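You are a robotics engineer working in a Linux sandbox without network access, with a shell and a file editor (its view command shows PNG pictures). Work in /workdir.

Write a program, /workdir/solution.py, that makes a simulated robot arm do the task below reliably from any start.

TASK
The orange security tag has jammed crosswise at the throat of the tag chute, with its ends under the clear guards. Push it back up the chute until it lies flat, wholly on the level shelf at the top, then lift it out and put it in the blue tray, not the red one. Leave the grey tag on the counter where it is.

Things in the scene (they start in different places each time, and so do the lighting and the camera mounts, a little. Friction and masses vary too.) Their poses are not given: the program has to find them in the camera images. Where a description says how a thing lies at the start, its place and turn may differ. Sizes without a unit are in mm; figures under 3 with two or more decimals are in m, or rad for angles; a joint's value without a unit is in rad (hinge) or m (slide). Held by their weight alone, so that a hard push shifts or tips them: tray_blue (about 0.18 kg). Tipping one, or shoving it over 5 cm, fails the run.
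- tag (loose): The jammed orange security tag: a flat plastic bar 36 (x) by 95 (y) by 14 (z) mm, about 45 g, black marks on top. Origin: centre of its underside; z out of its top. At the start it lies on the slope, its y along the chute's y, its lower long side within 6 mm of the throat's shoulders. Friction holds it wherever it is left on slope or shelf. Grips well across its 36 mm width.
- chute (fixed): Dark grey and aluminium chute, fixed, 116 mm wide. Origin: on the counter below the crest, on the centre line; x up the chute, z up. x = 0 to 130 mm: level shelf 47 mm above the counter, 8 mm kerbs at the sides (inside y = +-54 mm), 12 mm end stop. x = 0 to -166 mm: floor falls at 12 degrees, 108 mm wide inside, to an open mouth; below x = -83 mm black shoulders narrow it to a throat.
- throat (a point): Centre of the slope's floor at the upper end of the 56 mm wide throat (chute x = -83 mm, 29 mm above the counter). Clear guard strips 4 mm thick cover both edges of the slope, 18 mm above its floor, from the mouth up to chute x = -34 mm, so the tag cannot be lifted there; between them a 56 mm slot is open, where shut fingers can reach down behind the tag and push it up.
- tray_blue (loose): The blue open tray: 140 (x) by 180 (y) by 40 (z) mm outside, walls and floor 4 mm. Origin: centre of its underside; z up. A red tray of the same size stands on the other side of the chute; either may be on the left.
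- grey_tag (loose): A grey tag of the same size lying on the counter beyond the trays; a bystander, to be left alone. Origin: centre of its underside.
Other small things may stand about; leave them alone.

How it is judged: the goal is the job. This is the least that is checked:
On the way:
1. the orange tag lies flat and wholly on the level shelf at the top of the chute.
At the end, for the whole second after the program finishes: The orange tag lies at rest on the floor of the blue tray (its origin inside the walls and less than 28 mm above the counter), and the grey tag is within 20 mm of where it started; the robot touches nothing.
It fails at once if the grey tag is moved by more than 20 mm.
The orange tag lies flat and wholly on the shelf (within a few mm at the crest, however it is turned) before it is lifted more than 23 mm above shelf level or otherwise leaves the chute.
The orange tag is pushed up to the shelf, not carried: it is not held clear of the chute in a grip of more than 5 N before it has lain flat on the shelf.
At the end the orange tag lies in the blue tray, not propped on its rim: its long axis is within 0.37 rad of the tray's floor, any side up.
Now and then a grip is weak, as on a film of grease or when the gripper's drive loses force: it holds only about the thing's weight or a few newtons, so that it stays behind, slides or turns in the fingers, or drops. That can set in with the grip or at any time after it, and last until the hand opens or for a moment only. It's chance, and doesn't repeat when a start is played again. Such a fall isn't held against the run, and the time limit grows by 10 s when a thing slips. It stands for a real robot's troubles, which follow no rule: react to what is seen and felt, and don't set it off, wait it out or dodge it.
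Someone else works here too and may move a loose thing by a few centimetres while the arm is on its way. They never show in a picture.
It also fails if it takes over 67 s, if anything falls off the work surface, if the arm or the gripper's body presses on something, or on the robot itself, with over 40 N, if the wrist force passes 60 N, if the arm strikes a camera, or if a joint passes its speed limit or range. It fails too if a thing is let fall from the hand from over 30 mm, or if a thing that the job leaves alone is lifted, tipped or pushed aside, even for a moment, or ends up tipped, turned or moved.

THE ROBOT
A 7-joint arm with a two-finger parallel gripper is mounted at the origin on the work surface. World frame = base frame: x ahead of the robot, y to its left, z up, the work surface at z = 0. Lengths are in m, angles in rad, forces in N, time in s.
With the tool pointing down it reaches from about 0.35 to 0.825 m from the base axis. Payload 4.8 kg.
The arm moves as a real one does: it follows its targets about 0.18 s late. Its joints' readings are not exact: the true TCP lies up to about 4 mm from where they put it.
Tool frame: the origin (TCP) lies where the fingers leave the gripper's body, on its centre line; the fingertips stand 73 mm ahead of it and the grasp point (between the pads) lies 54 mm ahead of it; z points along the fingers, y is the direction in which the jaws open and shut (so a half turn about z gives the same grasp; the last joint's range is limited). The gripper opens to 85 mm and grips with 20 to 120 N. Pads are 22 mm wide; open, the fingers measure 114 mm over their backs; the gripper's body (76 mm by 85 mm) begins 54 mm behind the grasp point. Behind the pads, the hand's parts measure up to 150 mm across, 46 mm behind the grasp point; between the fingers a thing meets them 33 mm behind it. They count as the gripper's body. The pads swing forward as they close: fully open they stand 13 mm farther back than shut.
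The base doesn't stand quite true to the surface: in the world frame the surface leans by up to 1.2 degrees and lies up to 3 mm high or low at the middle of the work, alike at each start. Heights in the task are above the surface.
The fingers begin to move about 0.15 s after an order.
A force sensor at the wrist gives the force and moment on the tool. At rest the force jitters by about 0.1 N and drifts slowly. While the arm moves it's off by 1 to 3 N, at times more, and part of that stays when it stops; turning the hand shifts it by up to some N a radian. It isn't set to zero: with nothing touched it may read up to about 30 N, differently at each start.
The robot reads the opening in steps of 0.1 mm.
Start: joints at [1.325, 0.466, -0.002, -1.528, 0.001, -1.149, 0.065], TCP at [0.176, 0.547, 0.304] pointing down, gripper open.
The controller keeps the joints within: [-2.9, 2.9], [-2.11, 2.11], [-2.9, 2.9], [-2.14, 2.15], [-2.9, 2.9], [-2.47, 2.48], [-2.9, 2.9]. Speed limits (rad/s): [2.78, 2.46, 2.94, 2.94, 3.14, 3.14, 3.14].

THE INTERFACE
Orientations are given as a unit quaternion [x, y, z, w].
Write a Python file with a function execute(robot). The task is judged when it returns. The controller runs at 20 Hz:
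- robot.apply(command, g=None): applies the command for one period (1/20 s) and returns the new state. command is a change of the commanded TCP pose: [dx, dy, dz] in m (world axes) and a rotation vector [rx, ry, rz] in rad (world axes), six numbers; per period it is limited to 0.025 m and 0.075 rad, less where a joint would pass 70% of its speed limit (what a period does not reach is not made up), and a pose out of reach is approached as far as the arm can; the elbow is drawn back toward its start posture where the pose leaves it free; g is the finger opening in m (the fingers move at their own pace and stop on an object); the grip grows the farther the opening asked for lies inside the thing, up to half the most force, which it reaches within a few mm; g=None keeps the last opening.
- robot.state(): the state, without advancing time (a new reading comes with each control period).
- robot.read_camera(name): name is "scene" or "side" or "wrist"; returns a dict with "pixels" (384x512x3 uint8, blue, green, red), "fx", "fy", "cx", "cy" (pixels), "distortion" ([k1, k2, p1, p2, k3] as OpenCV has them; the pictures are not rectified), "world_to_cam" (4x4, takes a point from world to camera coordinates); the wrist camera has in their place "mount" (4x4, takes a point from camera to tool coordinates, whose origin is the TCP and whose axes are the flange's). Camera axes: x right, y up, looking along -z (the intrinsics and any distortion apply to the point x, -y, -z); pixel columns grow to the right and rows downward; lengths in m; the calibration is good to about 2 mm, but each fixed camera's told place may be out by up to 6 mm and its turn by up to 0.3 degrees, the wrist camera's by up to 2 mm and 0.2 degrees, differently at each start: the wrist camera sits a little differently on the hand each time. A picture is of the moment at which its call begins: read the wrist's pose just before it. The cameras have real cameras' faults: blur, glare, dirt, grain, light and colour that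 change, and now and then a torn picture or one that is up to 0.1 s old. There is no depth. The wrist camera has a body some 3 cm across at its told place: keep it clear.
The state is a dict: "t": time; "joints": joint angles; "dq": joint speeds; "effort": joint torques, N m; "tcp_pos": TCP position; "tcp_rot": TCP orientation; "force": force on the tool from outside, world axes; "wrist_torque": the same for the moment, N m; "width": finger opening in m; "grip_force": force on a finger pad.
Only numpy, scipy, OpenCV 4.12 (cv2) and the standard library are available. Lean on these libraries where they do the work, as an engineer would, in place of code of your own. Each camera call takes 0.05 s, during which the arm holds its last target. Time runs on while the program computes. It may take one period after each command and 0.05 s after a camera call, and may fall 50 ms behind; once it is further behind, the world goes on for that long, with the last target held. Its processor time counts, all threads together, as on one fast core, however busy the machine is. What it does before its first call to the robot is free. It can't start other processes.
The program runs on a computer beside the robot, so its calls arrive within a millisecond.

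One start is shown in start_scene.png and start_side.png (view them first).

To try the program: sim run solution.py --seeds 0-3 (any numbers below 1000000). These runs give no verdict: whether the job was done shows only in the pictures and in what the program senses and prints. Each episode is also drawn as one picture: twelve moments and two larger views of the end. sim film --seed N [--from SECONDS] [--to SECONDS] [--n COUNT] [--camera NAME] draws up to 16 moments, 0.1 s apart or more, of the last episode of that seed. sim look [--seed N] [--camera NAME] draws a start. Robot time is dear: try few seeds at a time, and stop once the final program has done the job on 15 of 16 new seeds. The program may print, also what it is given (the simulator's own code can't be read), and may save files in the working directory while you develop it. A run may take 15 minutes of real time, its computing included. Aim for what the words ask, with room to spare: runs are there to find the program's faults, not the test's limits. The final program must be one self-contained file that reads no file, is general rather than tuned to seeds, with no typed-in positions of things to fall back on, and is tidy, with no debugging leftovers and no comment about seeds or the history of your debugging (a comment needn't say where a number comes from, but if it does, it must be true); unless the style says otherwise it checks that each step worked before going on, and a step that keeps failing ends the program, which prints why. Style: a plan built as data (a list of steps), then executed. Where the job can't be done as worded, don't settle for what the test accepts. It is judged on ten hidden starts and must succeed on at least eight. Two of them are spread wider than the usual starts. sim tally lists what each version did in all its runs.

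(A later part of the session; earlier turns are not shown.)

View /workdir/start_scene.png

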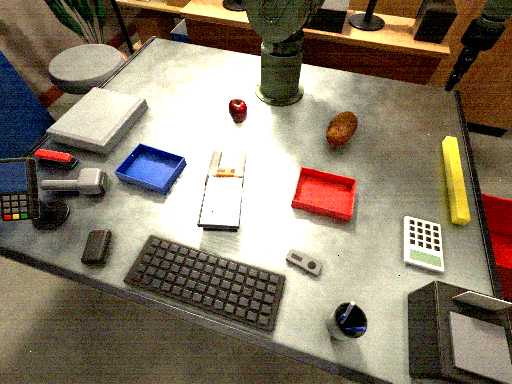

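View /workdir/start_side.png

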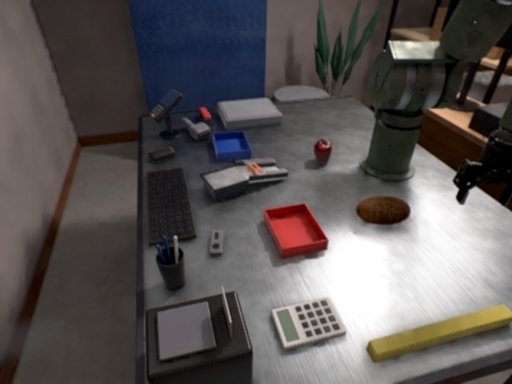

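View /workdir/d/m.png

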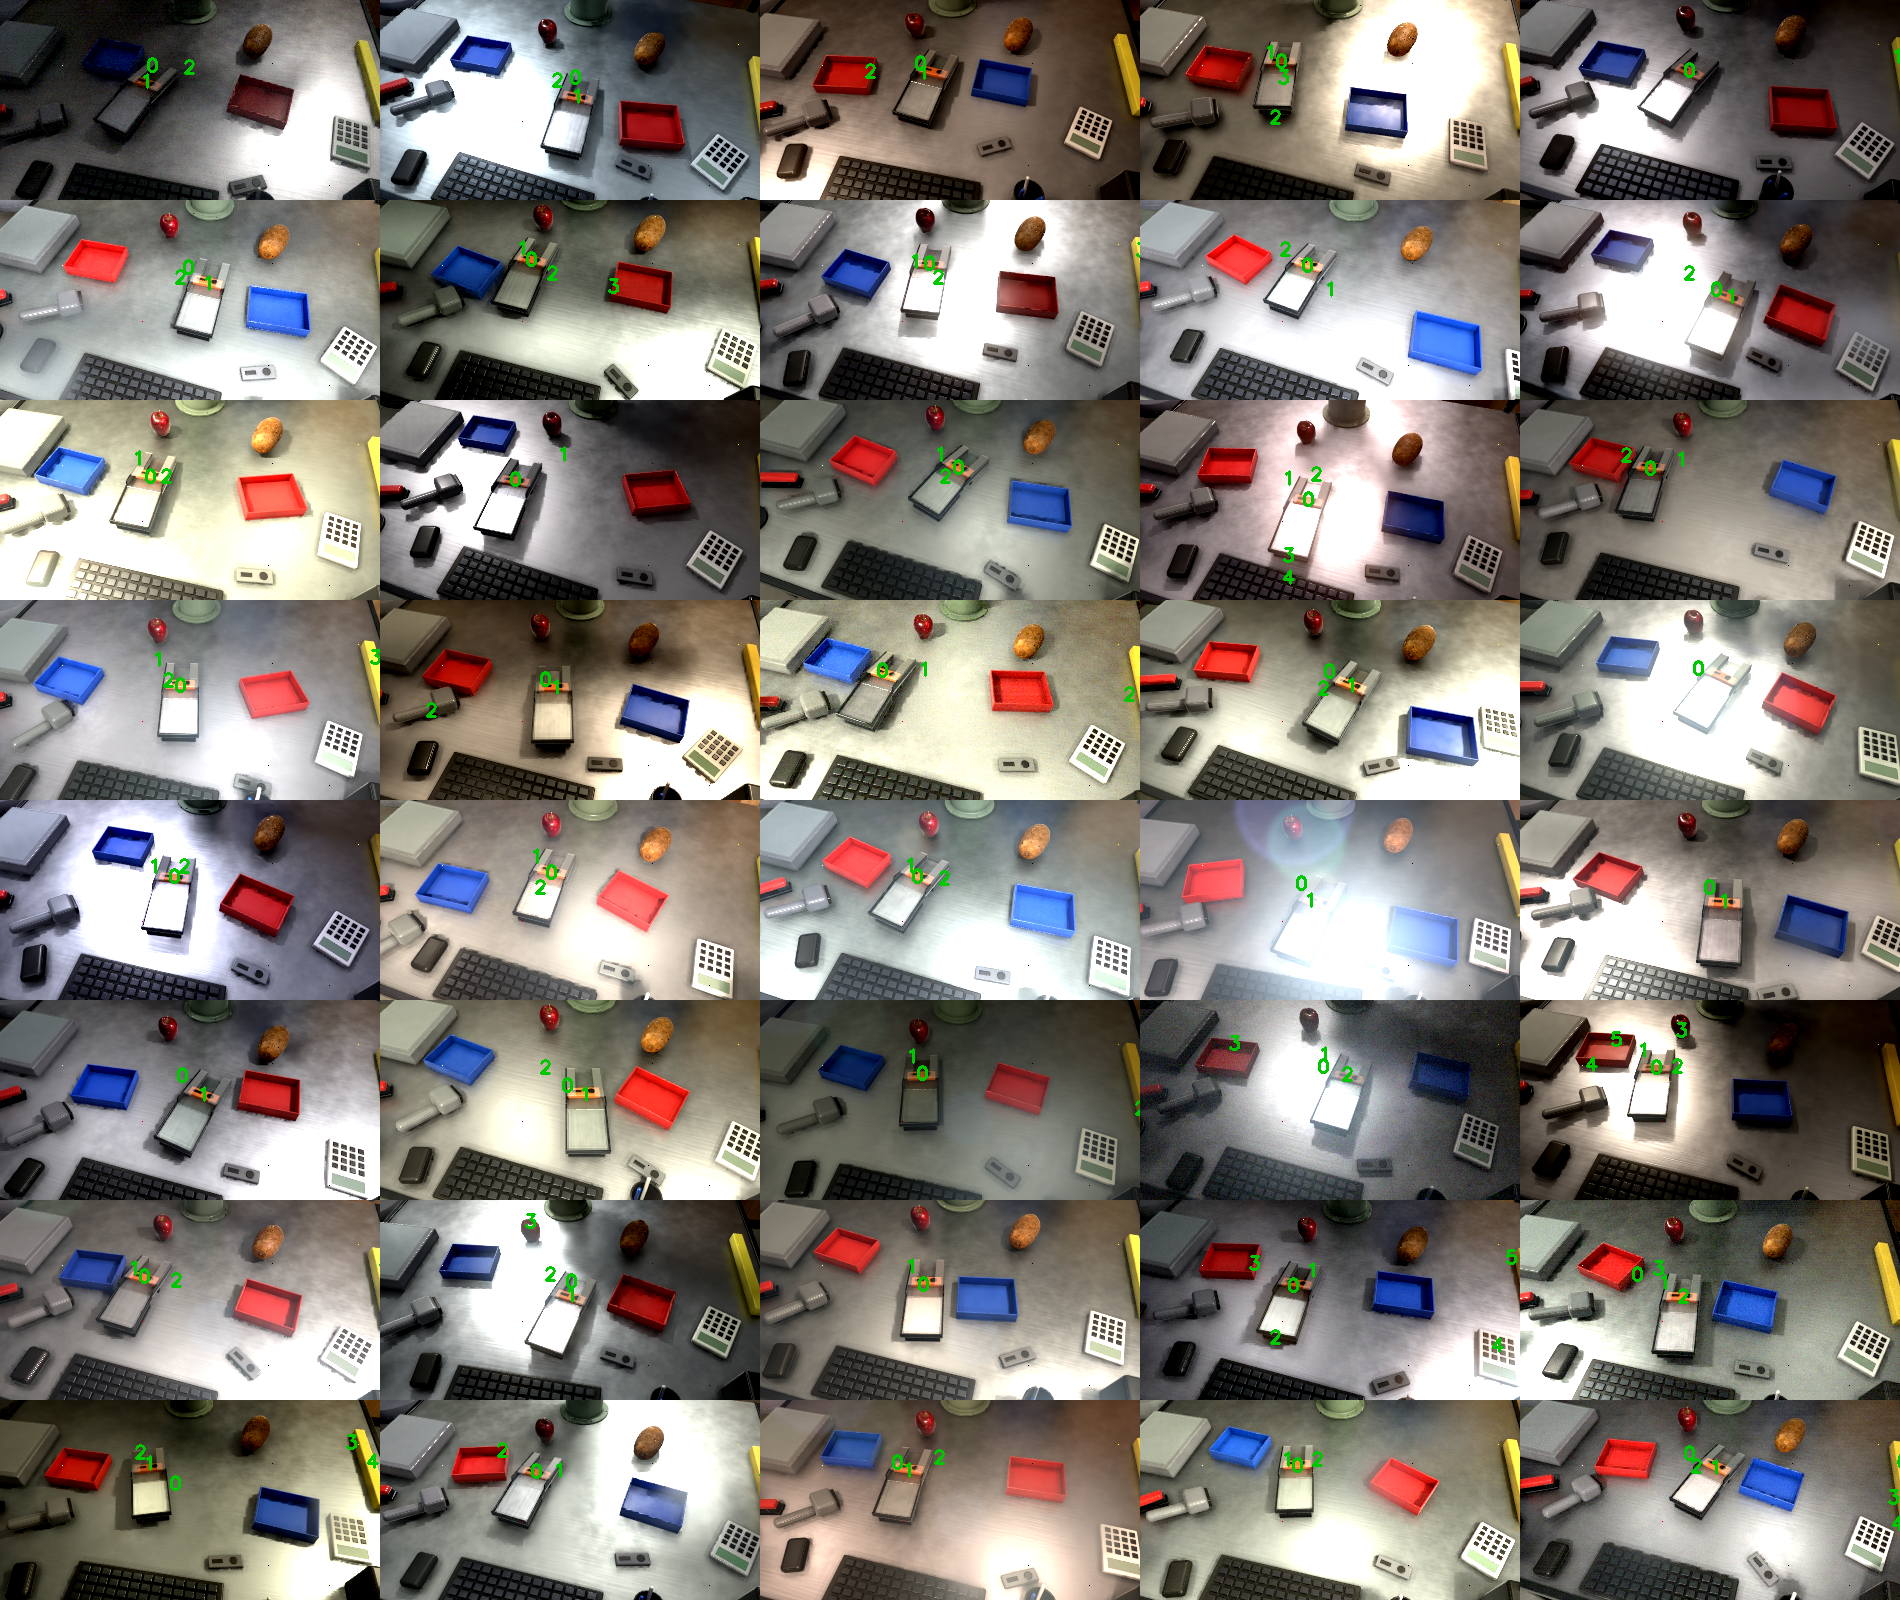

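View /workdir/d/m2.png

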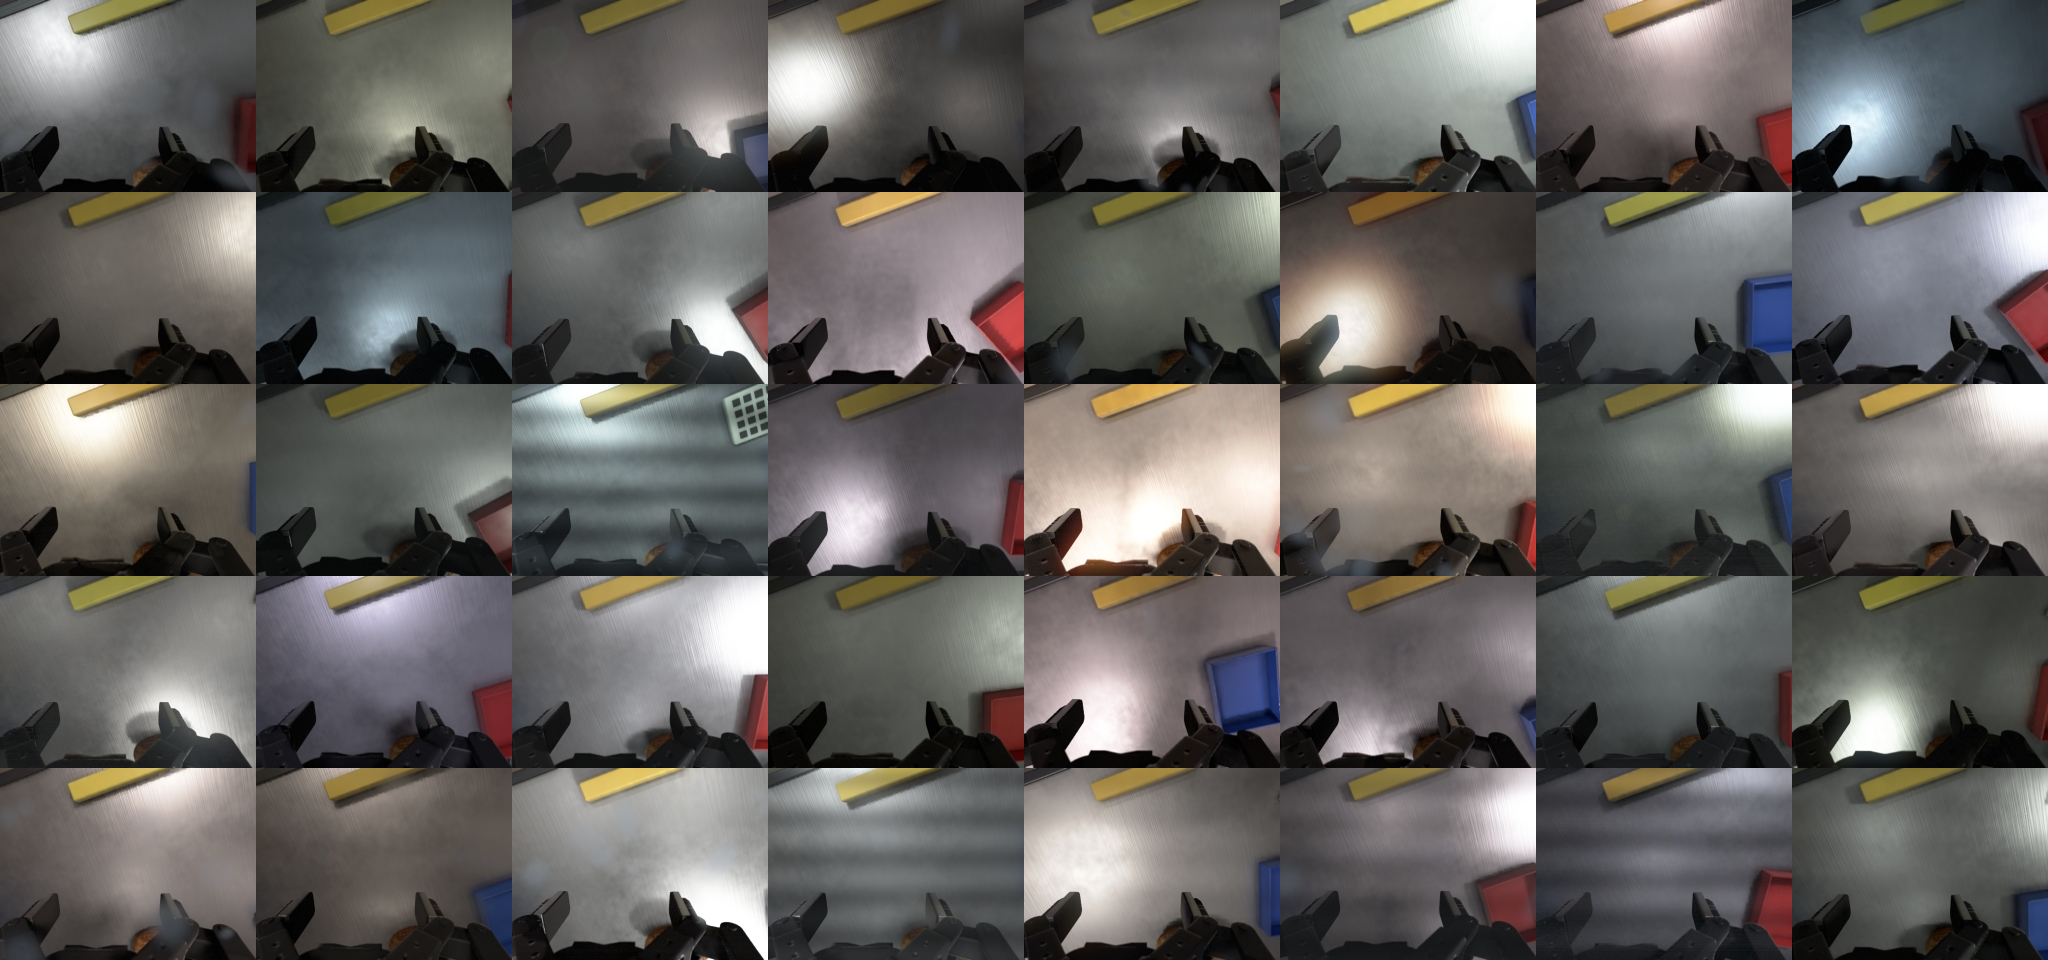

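```bash
cd /workdir; (cat solution.py; echo "VERB=False;HOOK=None"; cat tail.py) > dev.py; sim run dev.py --seeds 113,120,123,107,118,135 | cut -c1-170 | grep -v -e 'in hand' -e drawn
```

```text
seed 113: ran (39.76 s, 0.51 s of it while the program computed)
  peaks (forces smoothed over 0.04 s; joint_speed as a share of its limit): {'wrist_N': 18.15, 'joint_speed': 0.39}
  printed:
      [0.3] survey  tray [0.5051 0.3466 0.0183] 0.02 w 0.0854 g 0
         search 0.47 [ 0.6203  0.0154 -0.004 ] 0.07
      [3.5] spot_chute rel [-0.064   0.      0.0404] yaw -0.000 pitch 0.00 chute [ 0.6203  0.0154 -0.004 ] [0.     0.     0.0663] w 0.0850 g 0
         search 0.49 [ 0.6215  0.0125 -0.004 ] 0.09
      [6.6] measure_chute rel [-0.0572  0.0023  0.0419] yaw -0.130 pitch 0.03 chute [ 0.6191  0.0144 -0.0038] [-0.0004 -0.0005  0.0758] w 0.0850 g 0
         feel 0.09596444106214622 err -0.8 mm
      [17.0] push_tag rel [0.06   0.0023 0.054 ] yaw -0.130 pitch 0.03 chute [ 0.6191  0.0144 -0.0046] [-0.0004 -0.0005  0.0758] w 0.0060 g 0
      [20.3] look_in_chute rel [0.0535 0.0039 0.0546] yaw -0.012 pitch -0.00 w 0.0850 g 0
      [20.3] check_shelf rel [0.0535 0.0039 0.0546] yaw -0.012 pitch -0.00 w 0.0850 g 0
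         feel 0.11125875389375457 err -0.1 mm
      [26.0] straddle_tag rel [0.0536 0.0038 0.0552] yaw -0.011 pitch -0.00 w 0.0580 g 0
      [26.4] grip_tag rel [0.0536 0.0038 0.0552] yaw -0.011 pitch -0.00 w 0.0343 g 60
      [27.7] lift_tag rel [0.0536 0.0038 0.0552] yaw -0.011 pitch -0.00 w 0.0343 g 60
      [30.2] carry_tag rel [0.0536 0.0038 0.0552] yaw -0.011 pitch -0.00 tray [0.4995 0.3449 0.0061] 0.06 w 0.0343 g 60
         feel 0.07123651261056649 err 0.1 mm
      [35.1] lay_tag rel [-0.0006 -0.     -0.0083] yaw 0.002 pitch 0.00 w 0.0520 g 0
      [38.4] find_tag rel [-0.0928  0.3406  0.0041] yaw -0.019 pitch 0.02 w 0.0850 g 0
      [38.4] check_tray rel [ 0.0012  0.0024 -0.0064] yaw 0.002 pitch 0.02 tray [0.4997 0.3445 0.0057] 0.05 w 0.0850 g 0
    38.4 s: the orange tag lies in the blue tray.
    d/r_1799215225379773845.pkl
seed 120: ran (38.21 s, 0.51 s of it while the program computed)
  peaks (forces smoothed over 0.04 s; joint_speed as a share of its limit): {'wrist_N': 22.54, 'joint_speed': 0.41}
  printed:
      [0.3] survey  tray [ 0.3645 -0.2187  0.019 ] -0.01 w 0.0854 g 0
         search 0.50 [ 0.5556  0.0145 -0.004 ] 0.09
      [3.6] spot_chute rel [-0.064   0.      0.0404] yaw -0.000 pitch 0.00 chute [ 0.5556  0.0145 -0.004 ] [0.     0.     0.0899] w 0.0850 g 0
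         search 0.36 [ 0.5474  0.0133 -0.004 ] 0.09
      [6.5] measure_chute rel [-0.0616 -0.0005  0.041 ] yaw -0.051 pitch 0.01 chute [ 0.5567  0.0139 -0.0048] [ 0.0017 -0.0008  0.1004] w 0.0850 g 0
         feel 0.09606181900286104 err 0.5 mm
      [16.4] push_tag rel [ 0.06   -0.0005  0.054 ] yaw -0.051 pitch 0.01 chute [ 0.5567  0.0139 -0.0043] [ 0.0017 -0.0008  0.1004] w 0.0060 g 0
      [19.7] look_in_chute rel [0.0577 0.0012 0.0552] yaw -0.002 pitch 0.00 w 0.0850 g 0
      [19.7] check_shelf rel [0.0577 0.0012 0.0552] yaw -0.002 pitch 0.00 w 0.0850 g 0
         feel 0.11148685838681834 err -0.8 mm
      [26.0] straddle_tag rel [0.0571 0.0013 0.0558] yaw 0.002 pitch 0.00 w 0.0580 g 0
      [26.5] grip_tag rel [0.0571 0.0013 0.0558] yaw 0.002 pitch 0.00 w 0.0343 g 60
      [27.7] lift_tag rel [0.0571 0.0013 0.0558] yaw 0.002 pitch 0.00 w 0.0343 g 60
      [29.9] carry_tag rel [0.0571 0.0013 0.0558] yaw 0.002 pitch 0.00 tray [ 0.3716 -0.2122  0.0182] 0.00 w 0.0343 g 60
         feel 0.08194418823868876 err 4.5 mm
      [33.9] lay_tag rel [-0.0005  0.0005 -0.005 ] yaw -0.003 pitch 0.00 w 0.0520 g 0
      [36.8] find_tag rel [-0.2072 -0.208   0.016 ] yaw -0.104 pitch -0.04 w 0.0850 g 0
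      [36.8] check_tray rel [-0.0007 -0.0004 -0.0067] yaw -0.005 pitch -0.03 tray [ 0.3721 -0.2134  0.0179] 0.00 w 0.0850 g 0
    36.8 s: the orange tag lies in the blue tray.
    d/r_1799215223985055577.pkl
seed 123: ran (40.43 s, 0.53 s of it while the program computed)
  peaks (forces smoothed over 0.04 s; joint_speed as a share of its limit): {'wrist_N': 15.76, 'joint_speed': 0.4}; upsets: ['tray_blue was moved 18 mm at 28.1 s']
  printed:
      [0.3] survey  tray [0.6085 0.3692 0.0186] -0.08 w 0.0854 g 0
         search 0.50 [ 0.6184  0.0475 -0.004 ] -0.17
      [3.2] spot_chute rel [-0.064   0.      0.0404] yaw -0.000 pitch 0.00 chute [ 0.6184  0.0475 -0.004 ] [ 0.      0.     -0.1732] w 0.0850 g 0
         search 0.50 [ 0.6208  0.0452 -0.011 ] -0.20
      [6.1] measure_chute rel [-0.06    0.003   0.0415] yaw -0.029 pitch 0.01 chute [ 0.6185  0.0471 -0.0045] [-0.0008  0.0003 -0.1726] w 0.0850 g 0
         feel 0.09521207060386938 err -1.3 mm
      [16.6] push_tag rel [0.06  0.003 0.054] yaw -0.029 pitch 0.01 chute [ 0.6185  0.0471 -0.0058] [-0.0008  0.0003 -0.1726] w 0.0060 g 0
      [20.0] look_in_chute rel [0.0572 0.0067 0.0554] yaw -0.002 pitch -0.00 w 0.0850 g 0
      [20.0] check_shelf rel [0.0572 0.0067 0.0554] yaw -0.002 pitch -0.00 w 0.0850 g 0
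         feel 0.11066511928231493 err -1.1 mm
      [25.8] straddle_tag rel [0.0578 0.0069 0.0568] yaw -0.003 pitch -0.01 w 0.0580 g 0
      [26.3] grip_tag rel [0.0578 0.0069 0.0568] yaw -0.003 pitch -0.01 w 0.0343 g 60
      [27.5] lift_tag rel [0.0578 0.0069 0.0568] yaw -0.003 pitch -0.01 w 0.0343 g 60
      [30.6] carry_tag rel [0.0578 0.0069 0.0568] yaw -0.003 pitch -0.01 tray [0.6213 0.3653 0.0073] -0.09 w 0.0343 g 60
         feel 0.06960313847263327 err 0.5 mm
      [35.5] lay_tag rel [ 0.0002  0.0005 -0.0089] yaw -0.001 pitch 0.00 w 0.0520 g 0
      [39.1] find_tag rel [-0.0519  0.3161  0.0054] yaw 0.077 pitch 0.01 w 0.0850 g 0
      [39.1] check_tray rel [ 0.0003  0.0025 -0.0089] yaw -0.003 pitch 0.02 tray [0.6211 0.365  0.0083] -0.09 w 0.0850 g 0
    39.1 s: the orange tag lies in the blue tray.
    d/r_1799215225785849905.pkl
seed 107: ran (44.92 s, 0.47 s of it while the program computed)
  peaks (forces smoothed over 0.04 s; joint_speed as a share of its limit): {'wrist_N': 23.74, 'joint_speed': 0.42}
  printed:
      [0.3] survey  tray [ 0.5343 -0.2638  0.0196] -0.12 w 0.0854 g 0
         search 0.50 [ 0.5101 -0.0122 -0.004 ] 0.16
      [3.7] spot_chute rel [-0.064  -0.      0.0404] yaw -0.000 pitch 0.00 chute [ 0.5101 -0.0122 -0.004 ] [0.     0.     0.1571] w 0.0850 g 0
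         search 0.50 [ 0.5113 -0.0129 -0.004 ] 0.16
      [6.5] measure_chute rel [-0.0643 -0.0032  0.04  ] yaw 0.020 pitch -0.00 chute [ 0.5138 -0.0111 -0.0043] [-0.0015  0.0021  0.1576] w 0.0850 g 0
         feel 0.09751637193722706 err 1.4 mm
      [16.5] push_tag rel [ 0.06   -0.0032  0.054 ] yaw 0.020 pitch -0.00 chute [ 0.5138 -0.0111 -0.0029] [-0.0015  0.0021  0.1576] w 0.0060 g 0
      [19.8] look_in_chute rel [ 0.0599 -0.0015  0.0547] yaw 0.002 pitch 0.00 w 0.0850 g 0
      [19.8] check_shelf rel [ 0.0599 -0.0015  0.0547] yaw 0.002 pitch 0.00 w 0.0850 g 0
         feel 0.11218260754324735 err -0.1 mm
      [25.9] straddle_tag rel [ 0.0595 -0.0003  0.0546] yaw 0.001 pitch -0.01 w 0.0580 g 0
      [26.4] grip_tag rel [ 0.0595 -0.0003  0.0546] yaw 0.001 pitch -0.01 w 0.0343 g 60
         feel 0.115716204035476 err -4.5 mm
      [31.4] lift_tag rel [0.0587 0.     0.0512] yaw -0.001 pitch -0.05 w 0.0520 g 0
    31.4 s, lift_tag: the grip faded
      [31.8] grip_tag rel [0.0587 0.     0.0512] yaw -0.001 pitch -0.05 w 0.0343 g 59
      [33.4] lift_tag rel [0.0587 0.     0.0512] yaw -0.001 pitch -0.05 w 0.0343 g 60
      [35.3] carry_tag rel [0.0587 0.     0.0512] yaw -0.001 pitch -0.05 tray [ 0.5304 -0.2583  0.0174] -0.10 w 0.0343 g 60
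         feel 0.08079370171739358 err 0.5 mm
      [40.2] lay_tag rel [ 0.0002  0.0002 -0.0096] yaw 0.001 pitch 0.00 w 0.0520 g 0
      [43.6] find_tag rel [-0.0215 -0.2497  0.0127] yaw -0.256 pitch -0.04 w 0.0850 g 0
      [43.6] check_tray rel [ 0.0004 -0.0019 -0.007 ] yaw -0.003 pitch -0.04 tray [ 0.5316 -0.2591  0.0172] -0.10 w 0.0850 g 0
    43.6 s: the orange tag lies in the blue tray.
    d/r_1799215231128700237.pkl
seed 118: ran (40.16 s, 0.36 s of it while the program computed)
  peaks (forces smoothed over 0.04 s; joint_speed as a share of its limit): {'wrist_N': 18.64, 'joint_speed': 0.45}; upsets: ['tray_blue was moved 15 mm at 26.9 s']
  printed:
      [0.3] survey  tray [0.5534 0.3937 0.0165] 0.11 w 0.0854 g 0
         search 0.42 [ 0.5468  0.1005 -0.004 ] -0.14
      [2.8] spot_chute rel [-0.064   0.      0.0404] yaw -0.000 pitch 0.00 chute [ 0.5468  0.1005 -0.004 ] [ 0.      0.     -0.1369] w 0.0850 g 0
         search 0.49 [ 0.5501  0.1016 -0.018 ] -0.16
      [5.6] measure_chute rel [-0.0648 -0.0025  0.0395] yaw 0.019 pitch -0.00 chute [ 0.547   0.1048 -0.0061] [-0.0017  0.0013 -0.1573] w 0.0850 g 0
         feel 0.09449303907702156 err 0.4 mm
      [15.5] push_tag rel [ 0.06   -0.0025  0.054 ] yaw 0.019 pitch -0.00 chute [ 0.547   0.1048 -0.0057] [-0.0017  0.0013 -0.1573] w 0.0060 g 0
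      [18.9] look_in_chute rel [ 0.0579 -0.0005  0.0548] yaw -0.004 pitch -0.00 w 0.0850 g 0
      [18.9] check_shelf rel [ 0.0579 -0.0005  0.0548] yaw -0.004 pitch -0.00 w 0.0850 g 0
         feel 0.11013171653183021 err 0.2 mm
      [24.4] straddle_tag rel [ 0.0582 -0.0003  0.0549] yaw -0.004 pitch -0.00 w 0.0580 g 0
      [24.8] grip_tag rel [ 0.0582 -0.0003  0.0549] yaw -0.004 pitch -0.00 w 0.0343 g 60
      [26.2] lift_tag rel [ 0.0582 -0.0003  0.0549] yaw -0.004 pitch -0.00 w 0.0343 g 60
      [29.9] carry_tag rel [ 0.0582 -0.0003  0.0549] yaw -0.004 pitch -0.00 tray [0.5413 0.4068 0.0063] 0.13 w 0.0343 g 60
         feel 0.06985976350788033 err -1.1 mm
      [35.1] lay_tag rel [-0.0004  0.0002 -0.0096] yaw 0.003 pitch 0.00 w 0.0520 g 0
      [38.9] find_tag rel [-0.054   0.2981  0.0038] yaw 0.283 pitch -0.01 w 0.0850 g 0
      [38.9] check_tray rel [-0.0005  0.0023 -0.0078] yaw -0.002 pitch -0.01 tray [0.5411 0.4055 0.0055] 0.13 w 0.0850 g 0
    38.9 s: the orange tag lies in the blue tray.
    d/r_1799215256291144805.pkl
seed 135: ran (44.13 s, 0.42 s of it while the program computed)
  peaks (forces smoothed over 0.04 s; joint_speed as a share of its limit): {'wrist_N': 25.89, 'joint_speed': 0.42}
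  printed:
      [0.3] survey  tray [0.5501 0.3902 0.018 ] -0.14 w 0.0854 g 0
         search 0.34 [ 0.5095 -0.0466 -0.004 ] 0.31
      [3.8] spot_chute rel [-0.064   0.      0.0404] yaw -0.000 pitch 0.00 chute [ 0.5095 -0.0466 -0.004 ] [0.     0.     0.3075] w 0.0850 g 0
         search 0.45 [ 0.5158 -0.0495 -0.018 ] 0.31
      [6.7] measure_chute rel [-0.0684 -0.0012  0.039 ] yaw -0.011 pitch 0.00 chute [ 0.5092 -0.0464 -0.0051] [-0.001   0.0007  0.3103] w 0.0850 g 0
         feel 0.09734377358789968 err 2.9 mm
      [16.6] push_tag rel [ 0.06   -0.0012  0.054 ] yaw -0.011 pitch 0.00 chute [ 0.5092 -0.0464 -0.0021] [-0.001   0.0007  0.3103] w 0.0060 g 0
      [19.9] look_in_chute rel [0.0614 0.0023 0.0536] yaw -0.001 pitch -0.00 w 0.0850 g 0
      [19.9] check_shelf rel [0.0614 0.0023 0.0536] yaw -0.001 pitch -0.00 w 0.0850 g 0
         feel 0.11259665873352565 err 2.2 mm
      [25.6] straddle_tag rel [0.0616 0.0035 0.0518] yaw -0.003 pitch -0.01 w 0.0580 g 0
      [26.1] grip_tag rel [0.0616 0.0035 0.0518] yaw -0.003 pitch -0.01 w 0.0343 g 60
      [27.4] lift_tag rel [0.0616 0.0035 0.0518] yaw -0.003 pitch -0.01 w 0.0343 g 60
      [30.2] carry_tag rel [0.0616 0.0035 0.0518] yaw -0.003 pitch -0.01 tray [0.5489 0.3925 0.0058] -0.12 w 0.0343 g 60
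         feel 0.07124210907961831 err -0.5 mm
      [39.4] lay_tag rel [ 0.0006  0.0013 -0.0081] yaw -3.141 pitch -0.01 w 0.0520 g 0
      [42.8] find_tag rel [ 0.174   0.4068 -0.0004] yaw -0.421 pitch -0.01 w 0.0850 g 0
      [42.8] check_tray rel [ 0.0026  0.0072 -0.0085] yaw 0.015 pitch -0.01 tray [0.5472 0.3872 0.0055] -0.13 w 0.0850 g 0
    42.8 s: the orange tag lies in the blue tray.
    d/r_1799215258933424854.pkl
6 run
```

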